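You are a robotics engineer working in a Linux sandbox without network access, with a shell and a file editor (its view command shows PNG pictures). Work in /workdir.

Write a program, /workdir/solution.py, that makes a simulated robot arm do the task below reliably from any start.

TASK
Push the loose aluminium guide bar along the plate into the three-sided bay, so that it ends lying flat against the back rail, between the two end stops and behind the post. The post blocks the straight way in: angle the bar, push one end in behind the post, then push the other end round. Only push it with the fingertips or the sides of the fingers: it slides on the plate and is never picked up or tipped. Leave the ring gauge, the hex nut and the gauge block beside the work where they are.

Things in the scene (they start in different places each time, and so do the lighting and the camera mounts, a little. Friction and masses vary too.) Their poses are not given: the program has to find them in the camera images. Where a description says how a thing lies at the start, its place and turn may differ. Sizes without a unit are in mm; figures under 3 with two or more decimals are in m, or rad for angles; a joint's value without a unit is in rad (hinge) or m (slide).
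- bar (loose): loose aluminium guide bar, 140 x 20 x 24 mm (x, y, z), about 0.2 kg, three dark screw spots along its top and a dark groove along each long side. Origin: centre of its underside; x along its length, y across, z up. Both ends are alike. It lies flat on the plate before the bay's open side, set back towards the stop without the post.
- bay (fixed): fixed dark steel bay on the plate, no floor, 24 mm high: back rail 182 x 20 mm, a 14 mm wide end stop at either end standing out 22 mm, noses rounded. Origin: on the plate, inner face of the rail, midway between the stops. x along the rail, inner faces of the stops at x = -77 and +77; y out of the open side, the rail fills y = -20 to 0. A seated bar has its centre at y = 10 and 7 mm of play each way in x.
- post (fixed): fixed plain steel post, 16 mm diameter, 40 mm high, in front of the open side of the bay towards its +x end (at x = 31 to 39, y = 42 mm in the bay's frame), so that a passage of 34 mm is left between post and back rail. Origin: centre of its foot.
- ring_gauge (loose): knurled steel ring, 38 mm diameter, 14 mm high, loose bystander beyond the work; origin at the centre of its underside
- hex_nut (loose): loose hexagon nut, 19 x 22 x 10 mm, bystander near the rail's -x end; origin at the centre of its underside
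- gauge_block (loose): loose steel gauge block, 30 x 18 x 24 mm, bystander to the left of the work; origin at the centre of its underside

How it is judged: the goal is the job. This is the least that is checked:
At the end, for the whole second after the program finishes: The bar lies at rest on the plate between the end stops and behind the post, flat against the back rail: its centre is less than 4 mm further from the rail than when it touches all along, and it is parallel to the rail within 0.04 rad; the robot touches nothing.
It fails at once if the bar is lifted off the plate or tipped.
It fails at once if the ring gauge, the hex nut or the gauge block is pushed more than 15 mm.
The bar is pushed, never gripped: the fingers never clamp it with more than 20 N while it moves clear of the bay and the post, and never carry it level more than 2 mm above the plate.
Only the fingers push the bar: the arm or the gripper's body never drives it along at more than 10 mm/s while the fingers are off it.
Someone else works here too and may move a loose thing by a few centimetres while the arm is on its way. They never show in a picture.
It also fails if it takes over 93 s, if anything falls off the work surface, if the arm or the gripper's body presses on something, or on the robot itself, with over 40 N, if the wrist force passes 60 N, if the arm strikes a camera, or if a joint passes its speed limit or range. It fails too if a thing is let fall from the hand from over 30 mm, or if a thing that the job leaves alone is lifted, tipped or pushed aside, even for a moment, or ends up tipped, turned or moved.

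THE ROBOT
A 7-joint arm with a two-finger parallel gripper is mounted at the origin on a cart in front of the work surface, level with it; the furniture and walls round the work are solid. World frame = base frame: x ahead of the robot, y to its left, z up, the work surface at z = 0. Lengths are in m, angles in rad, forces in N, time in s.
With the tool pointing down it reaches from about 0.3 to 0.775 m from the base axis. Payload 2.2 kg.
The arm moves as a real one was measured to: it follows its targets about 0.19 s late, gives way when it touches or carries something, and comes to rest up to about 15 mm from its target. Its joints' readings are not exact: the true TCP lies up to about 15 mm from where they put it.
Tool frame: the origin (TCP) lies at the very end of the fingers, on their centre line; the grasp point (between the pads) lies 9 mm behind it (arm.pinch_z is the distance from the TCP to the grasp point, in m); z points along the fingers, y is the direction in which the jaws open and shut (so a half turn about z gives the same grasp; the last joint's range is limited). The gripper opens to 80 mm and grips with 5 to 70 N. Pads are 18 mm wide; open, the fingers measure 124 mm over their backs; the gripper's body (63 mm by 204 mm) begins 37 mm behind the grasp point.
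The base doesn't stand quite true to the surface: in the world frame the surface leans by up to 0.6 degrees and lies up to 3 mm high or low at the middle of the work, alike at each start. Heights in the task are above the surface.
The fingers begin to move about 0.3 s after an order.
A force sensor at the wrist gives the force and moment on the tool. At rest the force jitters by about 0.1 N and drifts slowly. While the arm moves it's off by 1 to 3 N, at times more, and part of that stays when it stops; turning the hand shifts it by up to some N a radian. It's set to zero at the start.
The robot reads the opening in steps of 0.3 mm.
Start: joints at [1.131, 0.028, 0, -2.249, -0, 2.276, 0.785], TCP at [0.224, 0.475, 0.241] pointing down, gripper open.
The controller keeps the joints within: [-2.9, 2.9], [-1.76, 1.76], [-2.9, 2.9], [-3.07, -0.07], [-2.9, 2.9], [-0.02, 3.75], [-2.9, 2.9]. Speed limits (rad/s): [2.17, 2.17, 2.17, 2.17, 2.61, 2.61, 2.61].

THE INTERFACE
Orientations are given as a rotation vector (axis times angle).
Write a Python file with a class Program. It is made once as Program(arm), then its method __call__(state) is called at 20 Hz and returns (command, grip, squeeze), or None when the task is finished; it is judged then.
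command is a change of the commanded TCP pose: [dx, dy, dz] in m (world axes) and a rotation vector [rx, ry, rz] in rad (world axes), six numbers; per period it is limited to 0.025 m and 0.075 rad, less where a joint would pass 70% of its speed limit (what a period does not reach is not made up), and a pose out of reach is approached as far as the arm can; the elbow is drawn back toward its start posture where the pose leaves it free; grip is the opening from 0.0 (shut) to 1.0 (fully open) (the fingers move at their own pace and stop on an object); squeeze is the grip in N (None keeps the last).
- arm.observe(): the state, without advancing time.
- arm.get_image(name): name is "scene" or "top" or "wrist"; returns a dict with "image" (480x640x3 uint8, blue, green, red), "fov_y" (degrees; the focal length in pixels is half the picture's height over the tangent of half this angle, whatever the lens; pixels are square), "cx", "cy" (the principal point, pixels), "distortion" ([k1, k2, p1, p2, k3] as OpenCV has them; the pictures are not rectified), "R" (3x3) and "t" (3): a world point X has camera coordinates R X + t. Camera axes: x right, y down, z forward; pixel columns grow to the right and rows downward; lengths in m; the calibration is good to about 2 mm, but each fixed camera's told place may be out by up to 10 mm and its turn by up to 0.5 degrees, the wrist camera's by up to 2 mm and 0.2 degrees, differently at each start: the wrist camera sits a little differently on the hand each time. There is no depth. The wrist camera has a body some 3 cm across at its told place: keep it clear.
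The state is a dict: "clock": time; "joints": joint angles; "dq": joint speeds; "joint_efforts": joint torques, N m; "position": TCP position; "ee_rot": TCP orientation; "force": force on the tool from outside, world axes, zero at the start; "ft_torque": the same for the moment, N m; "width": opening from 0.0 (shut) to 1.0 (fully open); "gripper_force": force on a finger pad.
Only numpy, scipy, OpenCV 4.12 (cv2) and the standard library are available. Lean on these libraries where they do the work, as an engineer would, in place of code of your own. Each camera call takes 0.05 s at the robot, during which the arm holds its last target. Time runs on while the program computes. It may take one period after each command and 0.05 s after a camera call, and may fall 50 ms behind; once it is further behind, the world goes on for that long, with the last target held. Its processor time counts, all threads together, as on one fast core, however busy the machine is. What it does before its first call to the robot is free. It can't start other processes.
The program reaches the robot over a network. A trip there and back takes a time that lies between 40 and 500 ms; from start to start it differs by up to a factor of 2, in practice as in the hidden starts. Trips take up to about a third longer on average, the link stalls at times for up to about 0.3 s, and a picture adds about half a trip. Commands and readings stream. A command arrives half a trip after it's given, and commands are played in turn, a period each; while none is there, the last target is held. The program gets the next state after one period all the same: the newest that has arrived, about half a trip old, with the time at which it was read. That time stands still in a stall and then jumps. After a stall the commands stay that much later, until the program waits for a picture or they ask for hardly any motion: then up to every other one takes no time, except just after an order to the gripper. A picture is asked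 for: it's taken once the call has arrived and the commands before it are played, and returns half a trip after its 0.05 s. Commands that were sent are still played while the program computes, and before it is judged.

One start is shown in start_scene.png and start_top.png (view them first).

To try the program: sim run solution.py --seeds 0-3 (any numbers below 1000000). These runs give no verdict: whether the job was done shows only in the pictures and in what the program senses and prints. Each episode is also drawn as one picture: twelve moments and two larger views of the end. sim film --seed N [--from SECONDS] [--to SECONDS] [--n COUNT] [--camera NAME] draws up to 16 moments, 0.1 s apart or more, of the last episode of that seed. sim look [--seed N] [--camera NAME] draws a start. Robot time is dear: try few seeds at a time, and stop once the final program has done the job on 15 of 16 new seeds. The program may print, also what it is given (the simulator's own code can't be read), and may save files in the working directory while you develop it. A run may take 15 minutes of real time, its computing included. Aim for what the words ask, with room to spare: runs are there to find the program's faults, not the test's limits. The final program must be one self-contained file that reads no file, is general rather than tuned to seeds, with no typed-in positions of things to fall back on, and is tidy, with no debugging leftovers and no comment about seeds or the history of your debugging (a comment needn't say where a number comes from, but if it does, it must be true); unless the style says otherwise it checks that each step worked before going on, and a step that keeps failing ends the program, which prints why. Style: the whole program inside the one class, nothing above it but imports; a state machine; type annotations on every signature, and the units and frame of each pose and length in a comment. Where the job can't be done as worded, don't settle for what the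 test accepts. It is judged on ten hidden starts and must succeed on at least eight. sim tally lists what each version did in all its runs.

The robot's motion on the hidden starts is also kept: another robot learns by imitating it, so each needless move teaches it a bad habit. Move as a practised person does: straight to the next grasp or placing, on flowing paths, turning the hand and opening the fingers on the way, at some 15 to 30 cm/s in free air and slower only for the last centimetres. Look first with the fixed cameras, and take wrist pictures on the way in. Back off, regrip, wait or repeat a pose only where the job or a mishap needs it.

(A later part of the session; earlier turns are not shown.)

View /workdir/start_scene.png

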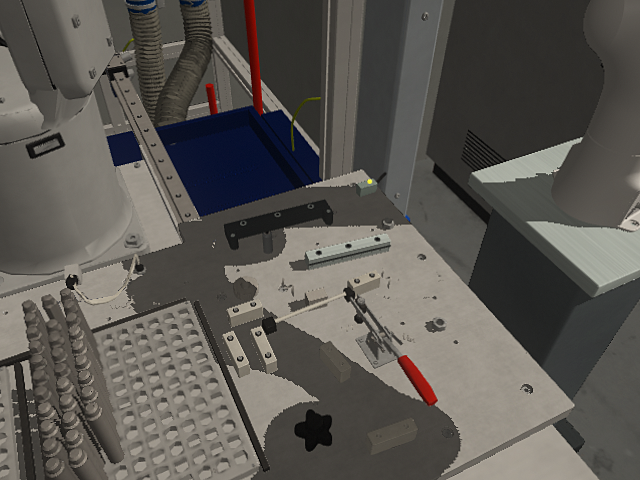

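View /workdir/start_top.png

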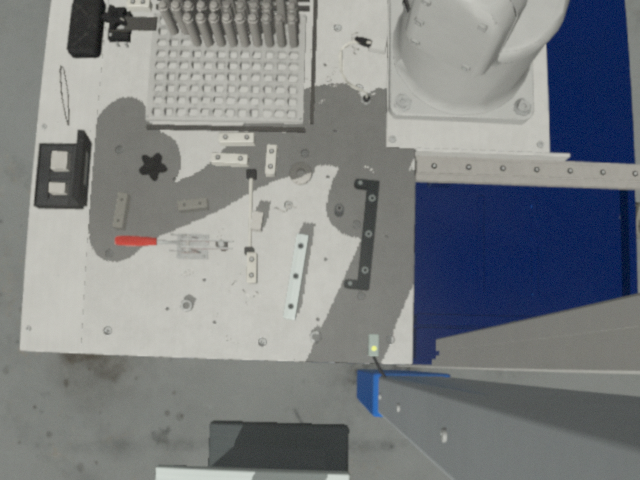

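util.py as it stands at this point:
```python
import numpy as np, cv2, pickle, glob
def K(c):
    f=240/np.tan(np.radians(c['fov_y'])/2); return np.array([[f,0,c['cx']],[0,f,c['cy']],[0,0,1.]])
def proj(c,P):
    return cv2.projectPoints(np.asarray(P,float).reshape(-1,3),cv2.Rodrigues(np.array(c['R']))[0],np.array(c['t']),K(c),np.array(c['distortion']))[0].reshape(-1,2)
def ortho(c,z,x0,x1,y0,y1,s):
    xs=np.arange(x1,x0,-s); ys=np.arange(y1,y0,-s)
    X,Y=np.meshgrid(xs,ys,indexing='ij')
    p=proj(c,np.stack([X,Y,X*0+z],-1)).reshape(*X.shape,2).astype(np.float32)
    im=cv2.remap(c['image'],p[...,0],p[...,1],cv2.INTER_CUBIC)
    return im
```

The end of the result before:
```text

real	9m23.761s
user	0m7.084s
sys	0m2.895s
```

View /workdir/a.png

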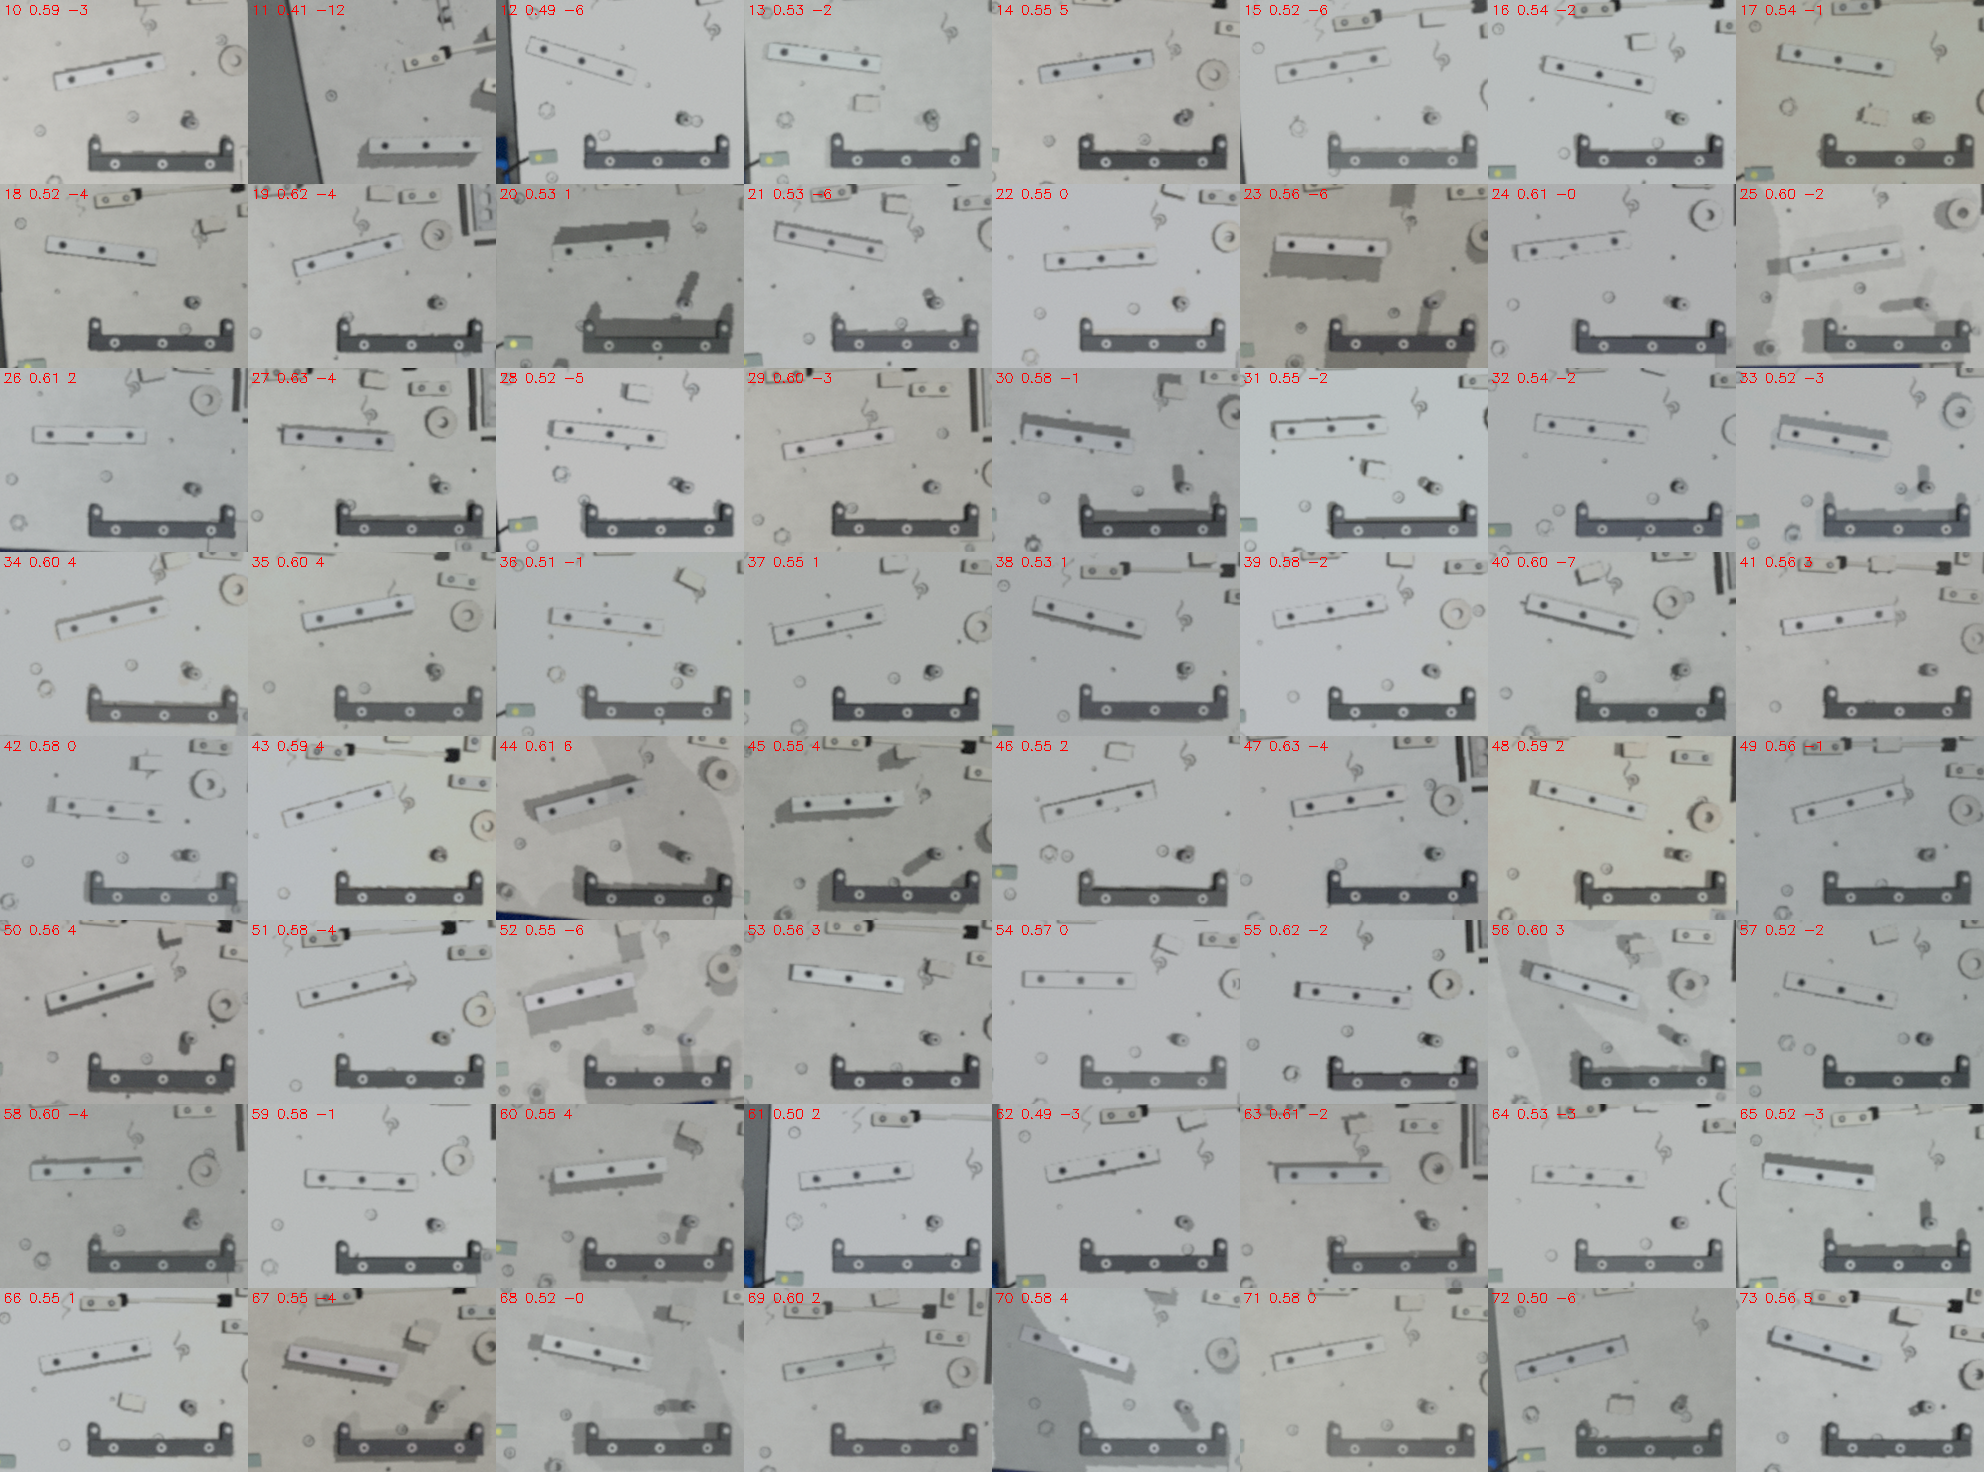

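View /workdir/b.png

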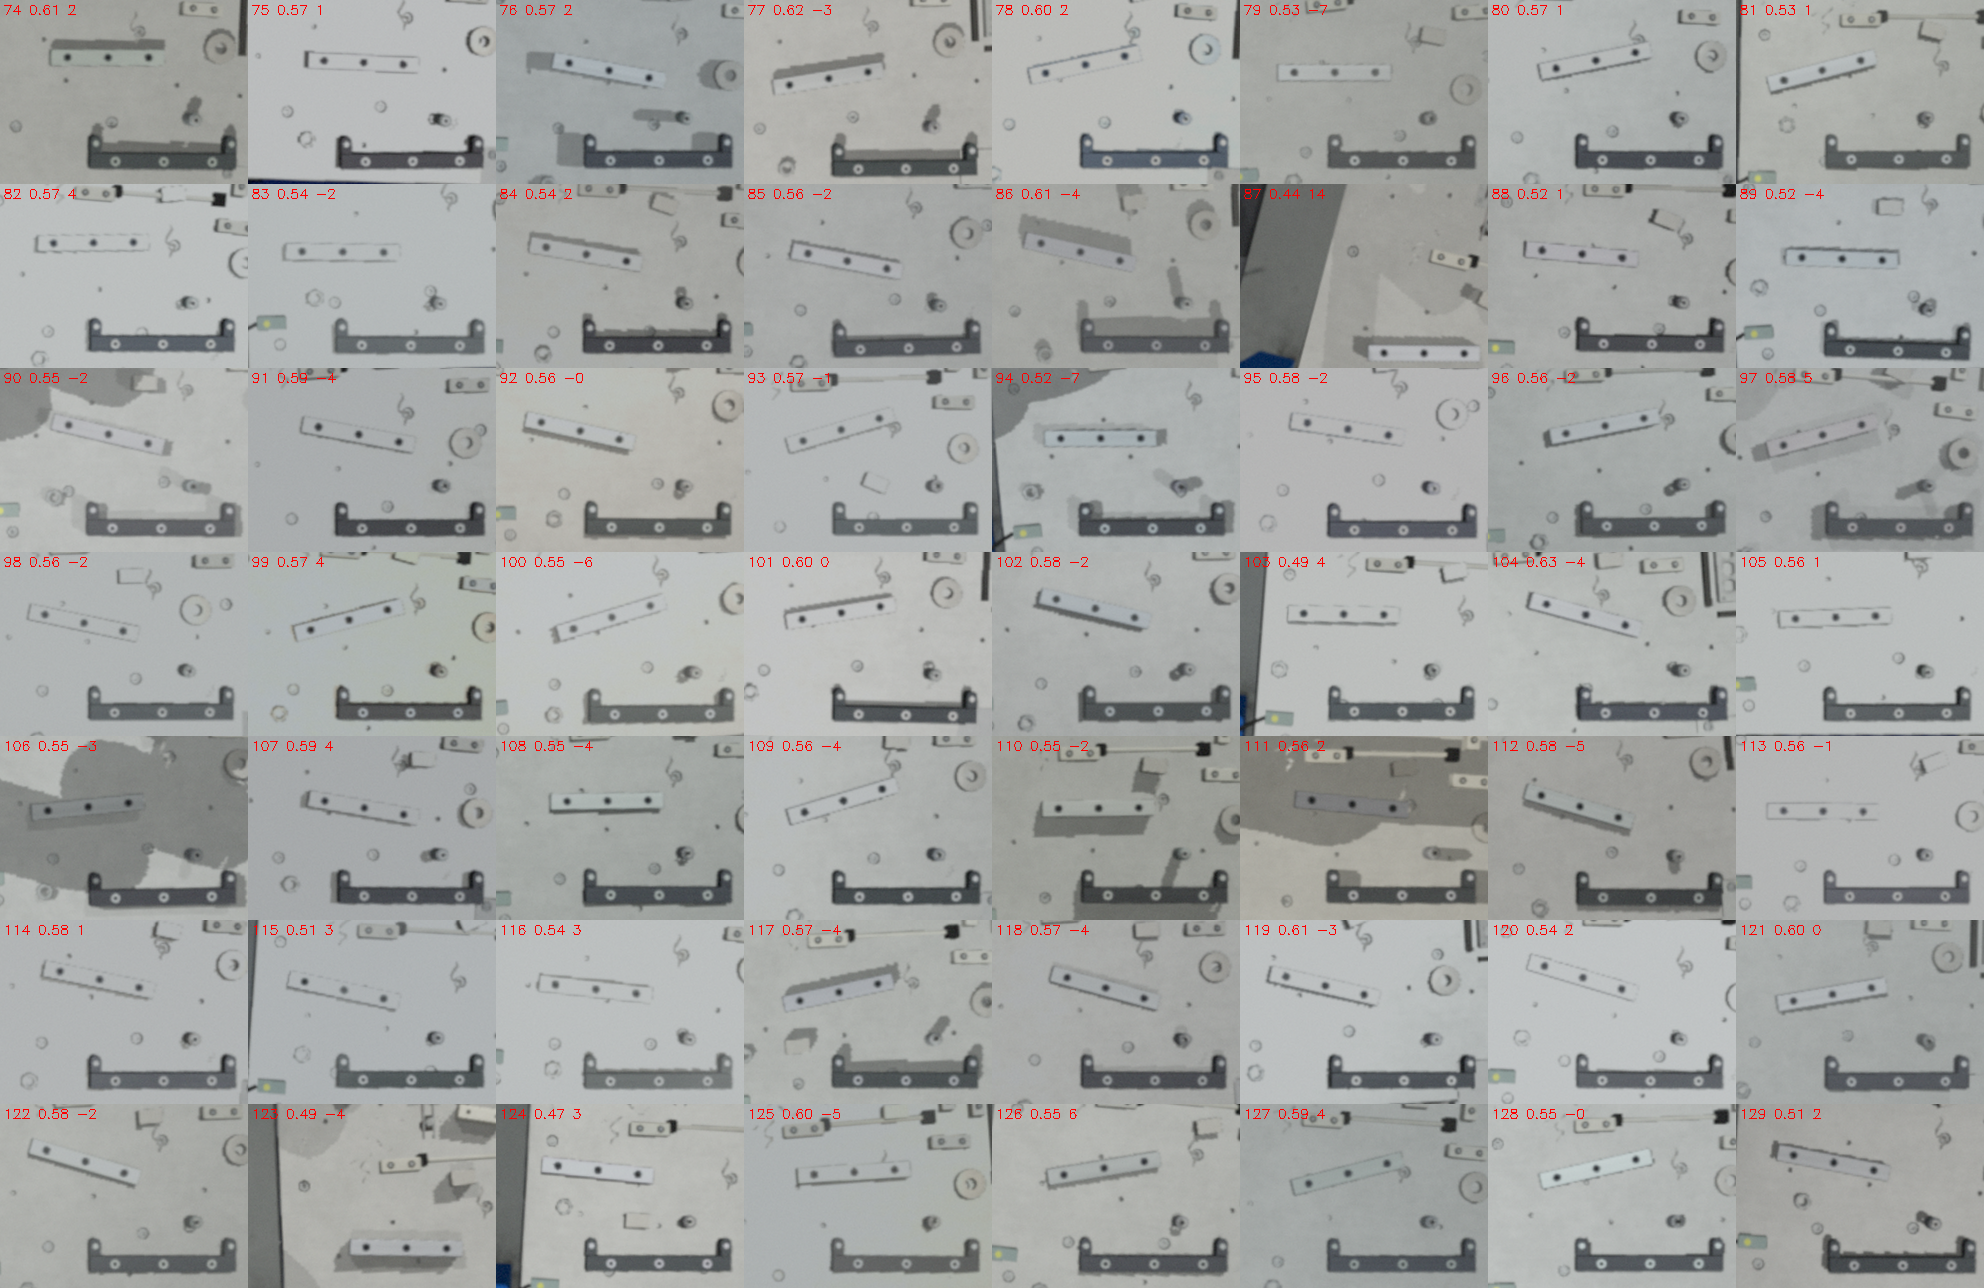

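```bash
cd /workdir; cat > tri.py <<'E'
from util import *
d=pickle.load(open(sorted(glob.glob('data/p*.pkl'))[7],'rb'))
def ray(c,u):
    n=cv2.undistortPoints(np.array([[u]],float),K(c),np.array(c['distortion']))[0,0]
    return -c['R'].T@c['t'],c['R'].T@np.r_[n,1]
def tri(a,b):
    (o1,d1),(o2,d2)=ray(d['scene'],np.array(a)/1.5),ray(d['top'],(np.array(b)-[960,0])/1.5)
    s=np.linalg.lstsq(np.c_[d1,-d2],o2-o1,rcond=None)[0];return (o1+s[0]*d1).round(3),(o2+s[1]*d2).round(3)
print('pillar bolt',tri((665,52),(1657,661)),tri((625,325),(1562,613)))
print('clamp',tri((575,487),(1279,377)),tri((692,643),(1117,376)))
print('sensor',tri((582,303),(1514,523)))
for u in [(1522,565),(1522,620),(1480,556),(1700,580),(1919,610),(1690,719),(1605,512),(1919,447),(1605,540)]:
    o,v=ray(d['top'],(np.array(u)-[960,0])/1.5); print(u,[(o+v*(z-o[2])/v[2]).round(3)[:2] for z in (-.7,0,.3,.6)])
E
python3 tri.py
cat > probe2.py <<'E'
import numpy as np, pickle, time
from scipy.spatial.transform import Rotation as Ro
def ori(psi): return Ro.from_euler('z',psi,degrees=True)*Ro.from_euler('x',180,degrees=True)
class Program:
    def __init__(s, arm):
        s.arm=arm; s.g=None; s.log=[]; s.pics=[]; s.grip=1.
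    def pic(s,n='wrist'):
        t=s.st['clock'];c=s.arm.get_image(n); c['st']=s.arm.observe(); c['name']=n; c['t0']=t; s.pics.append(c)
    def move(s,p,psi,T):
        p0,R0=s.p.copy(),s.R; w=(ori(psi)*R0.inv()).as_rotvec(); n=int(T*20)
        for i in range(1,n+1):
            u=i/n;u=u*u*(3-2*u)
            q=p0+u*(np.array(p)-p0);R=Ro.from_rotvec(w*u)*R0
            c=np.r_[q-s.p,(R*s.R.inv()).as_rotvec()];s.p,s.R=q,R
            yield c
    def wait(s,T):
        for i in range(int(T*20)): yield np.zeros(6)
    def run(s):
        s.p=s.st['position'].copy();s.R=Ro.from_rotvec(s.st['ee_rot'])
        s.pic('top');s.pic('scene')
        for p,psi,T,g in [((.47,-.06,.17),85,2.6,1),((.47,-.05,.085),80,.8,1),((.48,-.12,.085),55,1,1),((.37,-.05,.09),-30,1.8,0),((.43,-.13,.07),-15,1.5,0),((.48,-.16,.07),-3,1,0),((.48,-.16,.15),-3,1,0)]:
            s.grip=g
            yield from s.move(p,psi,T); s.pic(); yield from s.wait(.7); s.pic()
        s.pic('scene')
        pickle.dump((s.log,s.pics),open('/workdir/data/m0.pkl','wb'))
    def __call__(s, st):
        s.st=st
        if s.g is None: s.g=s.run()
        c=next(s.g,None)
        if c is None: return None
        s.log.append((st,s.p.copy(),s.R.as_rotvec()))
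        return c,s.grip,10
E
```

```text
pillar bolt (array([ 0.209, -0.279,  0.267]), array([ 0.231, -0.297,  0.268])) (array([ 0.234, -0.241, -0.087]), array([ 0.253, -0.257, -0.086]))
clamp (array([0.506, 0.063, 0.04 ]), array([0.515, 0.056, 0.04 ])) (array([0.51 , 0.237, 0.049]), array([0.517, 0.23 , 0.049]))
sensor (array([ 0.347, -0.186,  0.026]), array([ 0.357, -0.194,  0.027]))
(1522, 565) [array([ 0.295, -0.267]), array([ 0.311, -0.204]), array([ 0.318, -0.177]), array([ 0.326, -0.15 ])]
(1522, 620) [array([ 0.204, -0.266]), array([ 0.252, -0.203]), array([ 0.272, -0.176]), array([ 0.293, -0.149])]
(1480, 556) [array([ 0.311, -0.198]), array([ 0.322, -0.158]), array([ 0.327, -0.141]), array([ 0.331, -0.125])]
(1700, 580) [array([ 0.263, -0.567]), array([ 0.29 , -0.401]), array([ 0.302, -0.329]), array([ 0.314, -0.258])]
(1919, 610) [array([ 0.197, -0.957]), array([ 0.247, -0.656]), array([ 0.269, -0.527]), array([ 0.29 , -0.398])]
(1690, 719) [array([ 0.03 , -0.545]), array([ 0.138, -0.386]), array([ 0.184, -0.318]), array([ 0.23, -0.25])]
(1605, 512) [array([ 0.38 , -0.408]), array([ 0.367, -0.297]), array([ 0.362, -0.249]), array([ 0.356, -0.201])]
(1919, 447) [array([ 0.479, -0.97 ]), array([ 0.432, -0.664]), array([ 0.412, -0.534]), array([ 0.392, -0.403])]
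(1605, 540) [array([ 0.334, -0.407]), array([ 0.337, -0.296]), array([ 0.338, -0.248]), array([ 0.34, -0.2 ])]
```

```bash
cd /workdir; sim run probe2.py --seeds 7; cat > an.py <<'E'
from util import *
from scipy.spatial.transform import Rotation as Ro
np.set_printoptions(precision=1,suppress=True,linewidth=200)
log,pics=pickle.load(open('data/m0.pkl','rb'))
for st,p,r in log[::3]:
    print(f"{st['clock']:.2f}",p*1e3,(st['position']-p)*1e3,np.degrees((Ro.from_rotvec(st['ee_rot'])*Ro.from_rotvec(r).inv()).as_rotvec()),st['force'],round(st['width'],2))
for c in pics: print(c['name'],c['t0'],c['st']['clock'],[k for k in c if k not in('image',)] if c is pics[0] else '')
w=[c['image'] for c in pics if c['name']=='wrist']
cv2.imwrite('a.png',np.vstack([np.hstack([w[0],w[1],w[3]]),np.hstack([w[5],w[7],w[9]]),np.hstack([w[11],w[13],pics[-1]['image']])]))
E
python3 an.py
```

View /workdir/a.png

```text
seed 7: ran (19.5 s)
  peaks (forces smoothed over 0.04 s; joint_speed as a share of its limit): {'wrist_N': 2.21, 'joint_speed': 0.52}
seed 7 drawn, picture: /workdir/pics/film_9_7.png
1 run
0.00 [224.5 474.5 241.9] [-0.3  0.6  0.1] [ 0. -0. -0.] [0. 0. 0.] 1.0
0.44 [228.4 466.1 240.8] [-4.1  9.   1.2] [ 0.  -0.  -0.3] [ 0.1  0.  -0. ] 1.0
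0.60 [236.4 448.6 238.4] [-11.8  26.3   3.6] [ 0. -0. -1.] [-0.4  0.1 -0.2] 1.0
0.76 [248.  423.3 235. ] [-19.9  48.3   5.5] [-0.2  0.1 -2.1] [-0.4  1.   0.4] 1.0
0.91 [262.7 391.5 230.7] [-26.3  67.5   5.4] [-0.8  0.4 -2.9] [-0.5  0.9 -0.4] 1.0
1.06 [279.7 354.3 225.7] [-30.3  82.4   6.1] [-1.2  0.6 -3.6] [-0.   0.3  0.1] 1.0
1.21 [298.7 313.  220.2] [-33.2  93.6   7.5] [-1.2  0.9 -4.2] [ 0.6  0.2 -0.3] 1.0
1.27 [319.  268.8 214.2] [-45.5 122.1  11.4] [-1.2  0.9 -5.4] [0.4 0.7 0.1] 1.0
1.50 [340.  223.  208.1] [-38.9 109.   10.5] [-1.1  1.1 -5.3] [ 1.3 -1.2 -0.1] 1.0
1.66 [361.3 176.7 201.8] [-51.8 130.4  14.8] [-0.9  1.1 -6.1] [-1.7  0.6  0.8] 1.0
1.81 [382.1 131.3 195.7] [-57.9 143.   16.2] [-1.   0.9 -6.1] [-0.3 -0.1  0.5] 1.0
1.97 [402.1  88.  189.9] [-53.5 135.7  15.4] [-0.9  1.  -6.2] [ 1.4  0.7 -1.1] 1.0
2.11 [420.5  47.9 184.5] [-51.3 128.5  15.5] [-0.7  1.  -6.2] [ 0.6 -0.7 -0.1] 1.0
2.26 [436.8  12.3 179.7] [-49.5 117.6  16.5] [-0.2  0.9 -5.9] [-0.6  0.3 -0.5] 1.0
2.41 [450.5 -17.5 175.7] [-48.5 104.6  17.4] [ 0.5  0.6 -5.3] [ 0.2  1.1 -0. ] 1.0
2.54 [460.9 -40.3 172.7] [-47.3  91.4  16.5] [ 0.5  0.2 -4.5] [-0.1  0.   0.2] 1.0
2.71 [467.6 -54.9 170.7] [-38.5  66.3  14.3] [ 0.3 -0.  -3.3] [ 0.5 -0.7  0.4] 1.0
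2.86 [470. -60. 170.] [-27.7  42.8  11.6] [ 0.2 -0.  -2.2] [ 0.1 -0.2 -0.1] 1.0
3.32 [470. -60. 170.] [-5.6 -1.6  2.7] [-0.4  0.4 -0.4] [ 0.1 -0.2  0.1] 1.0
3.47 [470. -60. 170.] [-4.6 -0.9  1.7] [-0.5  0.5 -0.2] [-0.  -0.2  0. ] 1.0
3.62 [470. -60. 170.] [-4.3  0.5  1.6] [-0.5  0.5 -0.1] [-0.4  0.2  0.2] 1.0
3.77 [470. -60. 170.] [-4.3  0.5  1.6] [-0.5  0.5 -0.1] [-0.2  0.2 -0. ] 1.0
3.92 [470.  -59.9 169. ] [-4.3  0.1  2.5] [-0.5  0.5 -0.1] [-0.4 -0.2  0. ] 1.0
4.25 [470.  -58.4 156.7] [-4.3 -1.6 14.8] [-0.5  0.5  0.6] [-0.4 -0.1 -0.2] 1.0
4.41 [470.  -55.9 135.4] [-4.1 -4.  35.6] [-0.5  0.5  1.9] [-0.4 -0.2  0.4] 1.0
4.55 [470.  -53.2 111.9] [-2.1 -5.7 53.4] [-0.4  0.2  2.8] [0.1 0.2 1. ] 1.0
4.70 [470.  -50.9  92.8] [-0.7 -5.5 55.5] [-0.3 -0.   3. ] [ 0.1 -0.3  1. ] 1.0
4.85 [470. -50.  85.] [-1.1 -3.3 39.3] [-0.3  0.   2.3] [-0.4  0.2 -0.4] 1.0
5.18 [470. -50.  85.] [-4.6 -0.5  1. ] [-0.6  0.8  1. ] [-0.  -0.1 -1. ] 1.0
5.33 [470. -50.  85.] [-4.6 -1.1 -0.2] [-0.5  0.8  0.9] [-0.6 -0.1 -0. ] 1.0
5.48 [470. -50.  85.] [-3.4 -1.2  0.3] [-0.4  0.7  0.8] [-0.1  0.1 -0.1] 1.0
5.63 [470. -50.  85.] [-3.  -1.   0.3] [-0.3  0.6  0.8] [-0.3  0.2 -0.1] 1.0
5.78 [470.1 -50.5  85. ] [-3.1 -0.2  0. ] [-0.1  0.7  0.9] [-0.3  0.1  0.2] 1.0
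6.12 [471.  -57.3  85. ] [-4.   6.8 -0.3] [0.1 0.6 3.2] [-0.1  0.1  0.1] 1.0
6.28 [472.8 -69.7  85. ] [-5.7 19.  -0.3] [0.2 0.6 7.5] [-0.2  0.7  0.3] 1.0
6.42 [475. -85.  85.] [-7.3 30.2  0.3] [ 0.2  0.5 11.2] [-0.1  0.8  0.1] 1.0
6.58 [ 477.2 -100.3   85. ] [-8.2 35.6  1.8] [ 0.2  0.2 13. ] [-0.1  0.3  0.1] 1.0
6.72 [ 479.  -112.7   85. ] [-8.  33.5  3.2] [ 0.  -0.1 12.6] [-0.5 -0.1 -0.2] 1.0
6.88 [ 479.9 -119.5   85. ] [-6.8 23.8  3.7] [-0.3 -0.3  9.9] [ 0.1 -0.6  0. ] 1.0
7.22 [ 480. -120.   85.] [-2.8 -0.2  2.6] [-0.7 -0.6  2.2] [ 0.1 -0.2  0.3] 1.0
7.38 [ 480. -120.   85.] [-2.2 -1.7  2. ] [-0.7 -0.6  1.4] [-0.   0.2  0.2] 1.0
7.53 [ 480. -120.   85.] [-2.1 -1.5  1.9] [-0.7 -0.6  1.2] [-0.1  0.2  0.2] 1.0
7.67 [ 480. -120.   85.] [-1.9 -0.7  1.7] [-0.6 -0.6  1.1] [0.4 0.2 0.2] 1.0
7.82 [ 480. -120.   85.] [-1.8 -0.4  1.5] [-0.4 -0.6  1. ] [0.1 0.5 0.2] 1.0
8.18 [ 477.8 -118.6   85.1] [ 0.6 -1.4  1.1] [-0.1 -0.7  2.4] [ 0.  -0.  -0.1] 1.0
8.31 [ 471.9 -114.8   85.4] [ 6.6 -5.1  0.8] [-0.1 -0.7  6.9] [-0.1 -0.4  0. ] 1.0
8.47 [ 462.8 -109.1   85.8] [ 15.7 -10.3   0.3] [-0.1 -0.7 12.4] [-0.1 -0.1 -0. ] 1.0
8.62 [ 451.5 -101.9   86.3] [ 25.6 -16.2  -1.3] [-0.1 -0.5 17.2] [0.5 0.  0.6] 0.85
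8.78 [438.6 -93.7  86.9] [ 31.2 -20.8  -5.7] [ 0.3  0.2 20.4] [-0.  -1.2  0.1] 0.65
8.92 [425.  -85.   87.5] [ 36.  -22.7  -8.1] [ 0.6  0.7 23.8] [ 0.4 -0.8 -0.3] 0.48
9.07 [411.4 -76.3  88.1] [ 37.5 -22.1  -8.6] [ 0.6  0.8 24.3] [0.3 0.2 0.2] 0.29
9.22 [398.5 -68.1  88.7] [ 37.  -21.4  -8.6] [ 0.6  0.9 24. ] [ 0.3 -0.1 -0.6] 0.1
9.38 [387.2 -60.9  89.2] [ 34.4 -19.9  -8.4] [ 0.5  1.  22.4] [-0.5 -0.2  0.3] 0.01
9.53 [378.1 -55.2  89.6] [ 29.8 -17.3  -8.1] [ 0.5  1.1 19.4] [-0.4 -0.6  0.1] 0.01
9.67 [372.2 -51.4  89.9] [ 24.  -14.   -7.7] [ 0.4  1.2 15.5] [-0.3 -0.2  0.1] 0.01
9.82 [370. -50.  90.] [15.1 -9.6 -6.9] [0.3 1.3 9.2] [-0.4 -0.7  0.1] 0.01
10.17 [370. -50.  90.] [ 3.  -3.5 -4.7] [0.3 1.2 1.1] [-0.3 -0.7 -0.2] 0.01
10.32 [370. -50.  90.] [ 2.6 -3.  -4.2] [0.3 1.2 0.6] [-0.4 -0.6 -0.4] 0.01
10.47 [370. -50.  90.] [ 2.7 -2.2 -4.1] [0.3 1.2 0.5] [-0.2 -0.7 -0.1] 0.01
10.61 [370. -50.  90.] [ 2.9 -1.2 -4.2] [0.3 1.2 0.5] [-0.2 -0.4  0.1] 0.01
10.76 [370.2 -50.3  89.9] [ 2.7 -0.7 -4.1] [0.4 1.2 0.5] [-0.3 -0.7 -0.1] 0.01
11.11 [372.9 -53.9  89. ] [-0.1  2.7 -3.2] [ 0.4  1.2 -0.3] [-0.1 -0.8 -0.3] 0.01
11.26 [378.3 -61.   87.2] [-5.4  9.7 -1.4] [ 0.4  1.2 -1.6] [-0.1 -0.7 -0.1] 0.01
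11.37 [385.6 -70.7  84.8] [-12.4  18.7   1.1] [ 0.3  1.1 -3.5] [-0.2 -0.5 -0.2] 0.01
11.37 [394. -82.  82.] [-20.9  30.    3.9] [ 0.3  1.1 -5.7] [-0.2 -0.5 -0.2] 0.01
11.71 [403. -94.  79.] [-26.3  31.6   9.3] [ 0.3  0.5 -6.6] [-0.3 -0.8  0.4] 0.01
11.85 [ 411.7 -105.6   76.1] [-33.7  41.3  12.5] [ 0.3  0.4 -8.1] [-0.5 -0.3 -0.3] 0.01
12.00 [ 419.5 -116.    73.5] [-36.3  44.8  14.7] [ 0.1  0.2 -8.3] [-0.5 -0.  -0.1] 0.01
12.16 [ 425.6 -124.1   71.5] [-33.7  39.8  15.1] [-0.2  0.  -7.5] [-0.  -0.3  0.3] 0.01
12.31 [ 429.2 -129.    70.3] [-28.4  31.6  13.6] [-0.4 -0.1 -6.2] [-0.2 -0.6 -0.2] 0.01
12.47 [ 430. -130.   70.] [-19.9  20.3  10.4] [-0.5 -0.2 -4.2] [-0.6 -0.8 -0.1] 0.01
13.00 [ 430. -130.   70.] [-2.3 -0.8  1.8] [-0.8 -0.4 -0.3] [ 0.  -0.6  0.1] 0.01
13.17 [ 430. -130.   70.] [-1.8 -0.2  1.4] [-0.7 -0.4 -0.2] [-0.3 -0.4  0.5] 0.01
13.32 [ 430. -130.   70.] [-1.7  0.3  1.3] [-0.7 -0.4 -0.1] [-0.2 -0.7  0.1] 0.01
13.47 [ 430. -130.   70.] [-1.7  0.4  1.3] [-0.6 -0.4 -0.2] [-0.1 -0.7  0. ] 0.01
13.80 [ 431.4 -130.8   70. ] [-3.   1.3  1.2] [-0.5 -0.4 -0.6] [-0.1 -0.5  0.2] 0.01
13.95 [ 437.8 -134.7   70. ] [-9.4  5.1  1.2] [-0.5 -0.4 -2.1] [-0.4 -0.7  0.1] 0.01
14.09 [ 447.6 -140.6   70. ] [-18.2  10.8   1.6] [-0.4 -0.5 -4.2] [-0.4 -0.6  0. ] 0.01
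14.25 [ 458.7 -147.2   70. ] [-24.   14.9   2.8] [-0.5 -0.9 -5.7] [-0.7 -0.7  0.2] 0.01
14.40 [ 469.2 -153.5   70. ] [-26.   16.1   3.7] [-0.4 -1.1 -6.2] [ 0.2 -0.3  0.1] 0.01
14.55 [ 477.  -158.2   70. ] [-23.5  14.5   4.4] [-0.3 -1.1 -5.8] [ 0.  -0.2 -0.4] 0.01
14.70 [ 480. -160.   70.] [-15.9  10.    4.5] [-0.3 -1.2 -4.2] [-0.2 -0.5  0.2] 0.01
15.05 [ 480. -160.   70.] [-1.2  1.3  2.3] [-0.3 -1.1 -1.1] [ 0.1 -0.7  0.1] 0.01
15.19 [ 480. -160.   70.] [-0.5  1.2  1.4] [-0.3 -1.1 -0.9] [-0.1 -0.4 -0.1] 0.01
15.35 [ 480. -160.   70.] [-0.4  1.7  1.3] [-0.3 -1.  -0.8] [-0.  -0.8 -0. ] 0.01
15.51 [ 480. -160.   70.] [-0.4  1.7  1.3] [-0.3 -1.  -0.8] [-0.2 -0.7  0.1] 0.01
15.64 [ 480.  -160.    70.6] [-0.4  1.6  0.7] [-0.3 -1.  -0.8] [-0.1 -0.9 -0. ] 0.01
16.02 [ 480.  -160.    78.3] [-0.5  1.5 -7.1] [-0.3 -1.  -0.7] [-0.2 -0.6 -0. ] 0.01
16.18 [ 480.  -160.    92.5] [ -0.3   1.5 -21.2] [-0.3 -1.  -0.7] [-0.2 -0.5  0.1] 0.01
16.32 [ 480. -160.  110.] [  0.8   1.1 -37.2] [-0.2 -0.8 -0.6] [-0.2 -0.6 -0.8] 0.01
16.47 [ 480.  -160.   127.5] [  2.8   0.5 -47.5] [-0.1 -0.7 -0.6] [-0.1 -0.8 -0.2] 0.01
16.62 [ 480.  -160.   141.7] [  4.5   0.  -47.2] [-0.  -0.6 -0.5] [ 0.1 -0.8 -0.8] 0.01
16.77 [ 480.  -160.   149.4] [  5.6  -0.2 -35. ] [ 0.  -0.6 -0.4] [ 0.4 -0.6 -0.4] 0.01
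17.12 [ 480. -160.  150.] [ 5.7 -0.1 -4.6] [ 0.1 -1.  -0.3] [-0.  -0.3  0.4] 0.01
17.27 [ 480. -160.  150.] [ 5.7 -0.2 -2.9] [ 0.1 -1.  -0.3] [ 0.  -0.5 -0.3] 0.01
17.43 [ 480. -160.  150.] [ 5.6 -0.2 -2.9] [ 0.1 -1.  -0.3] [-0.1 -0.5 -0.1] 0.01
17.58 [ 480. -160.  150.] [ 5.6 -0.1 -2.9] [ 0.1 -1.  -0.3] [-0.1 -0.4  0. ] 0.01
17.73 [ 480. -160.  150.] [ 5.6 -0.2 -2.9] [ 0.1 -1.  -0.3] [-0.4 -0.5 -0.1] 0.01
top 0.0 0.1333 ['fov_y', 'cx', 'cy', 'distortion', 'R', 't', 'st', 'name', 't0']
scene 0.0 0.3083 
wrist 2.8917 3.2167 
wrist 3.9167 4.1 
wrist 4.9 5.075 
wrist 5.7833 5.975 
wrist 6.975 7.175 
wrist 7.875 8.075 
wrist 9.875 10.0667 
wrist 10.7583 10.9583 
wrist 12.4667 12.8583 
wrist 13.5583 13.75 
wrist 14.75 14.95 
wrist 15.6417 15.875 
wrist 16.8667 17.075 
wrist 17.775 17.975 
scene 17.775 18.1667
```

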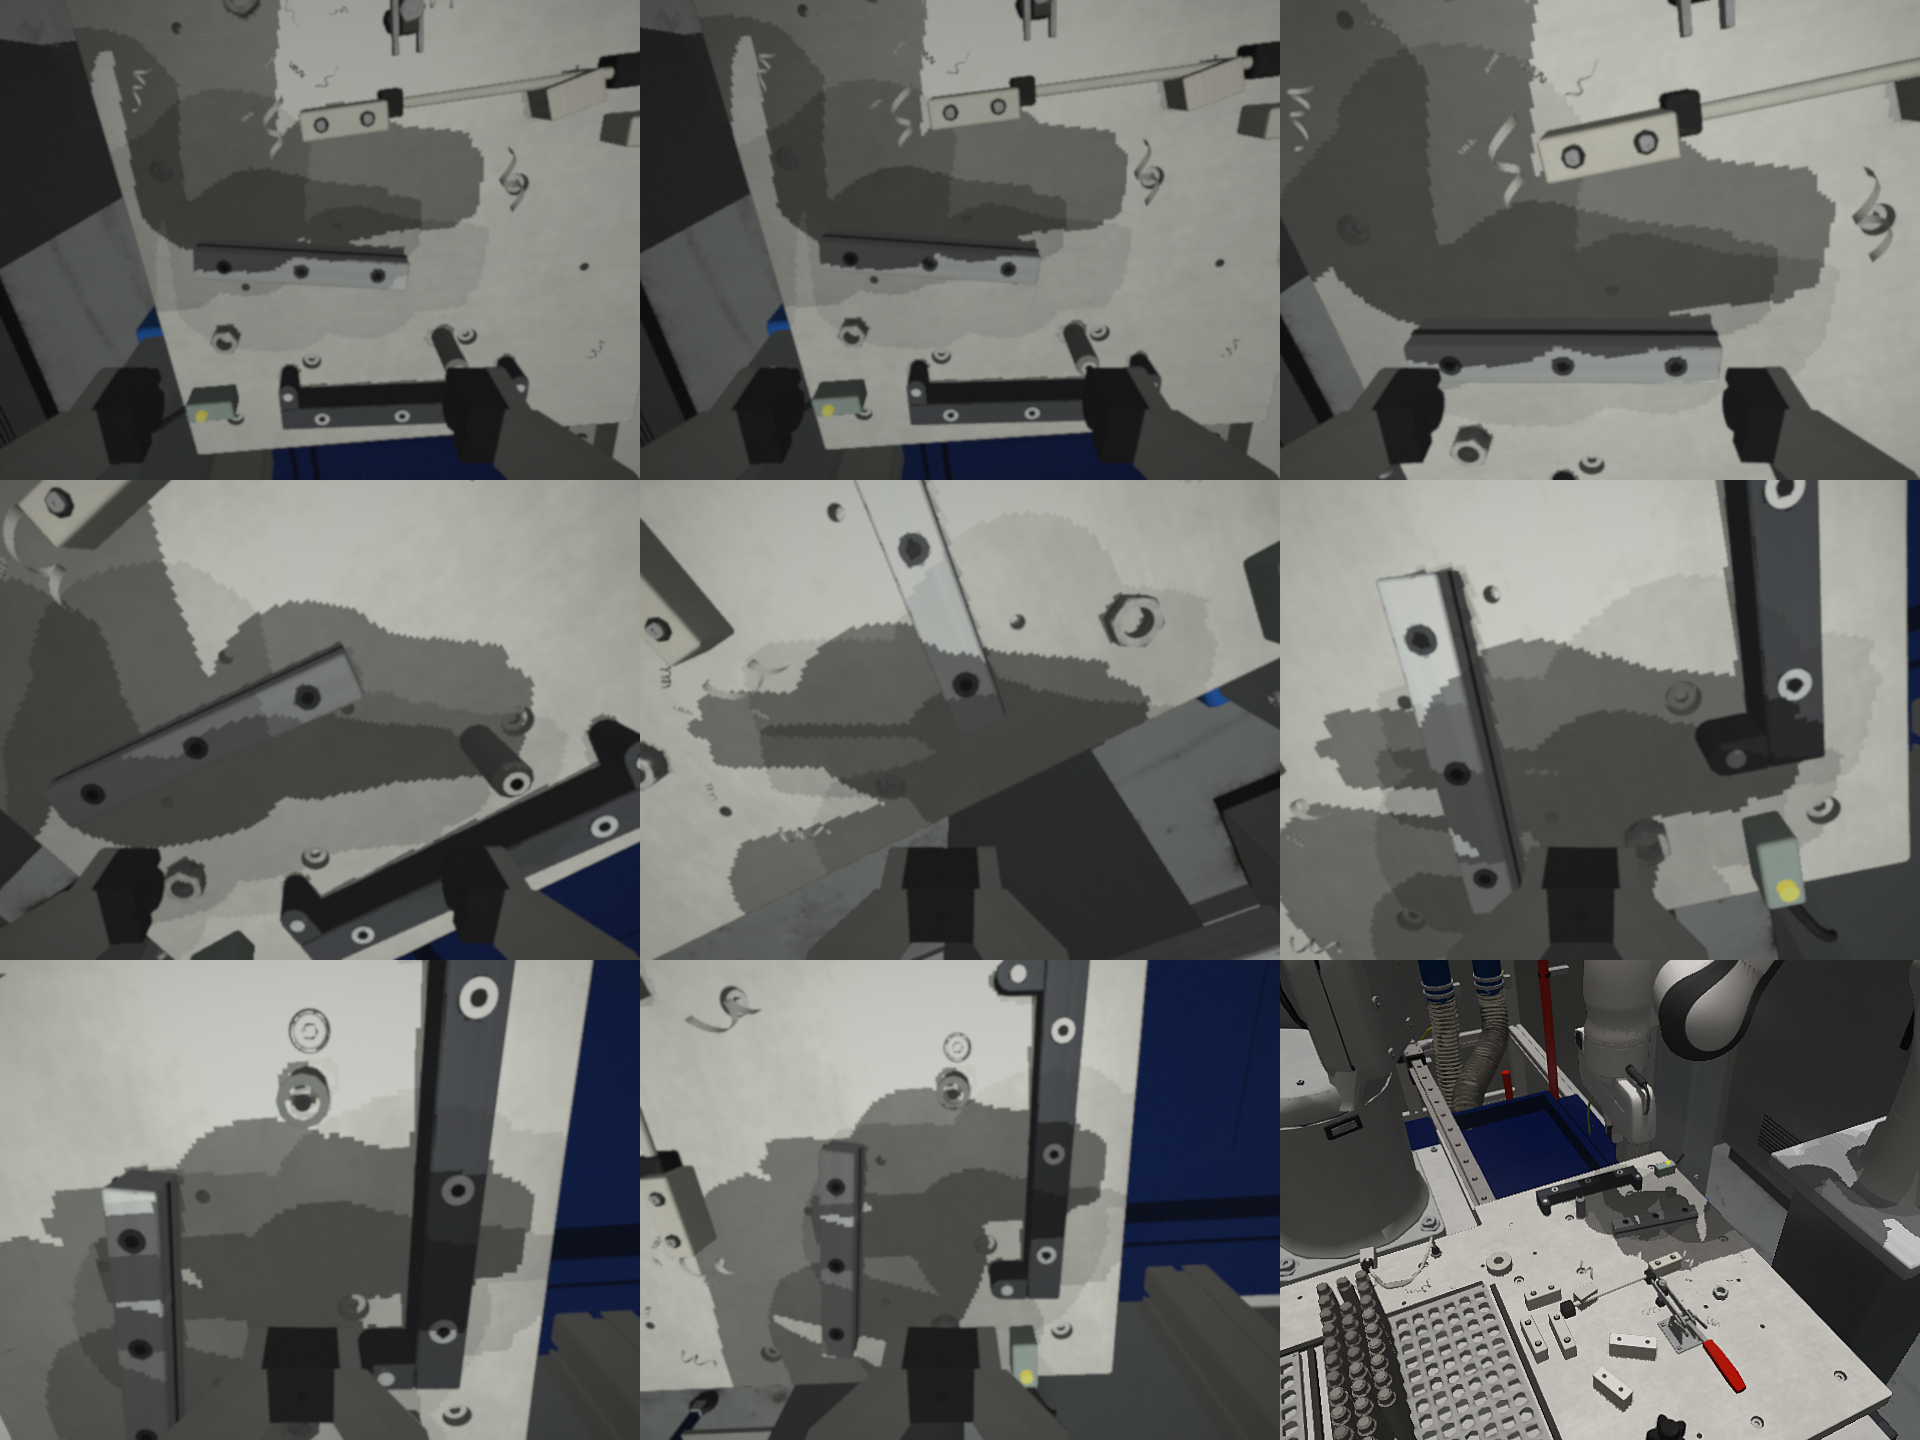

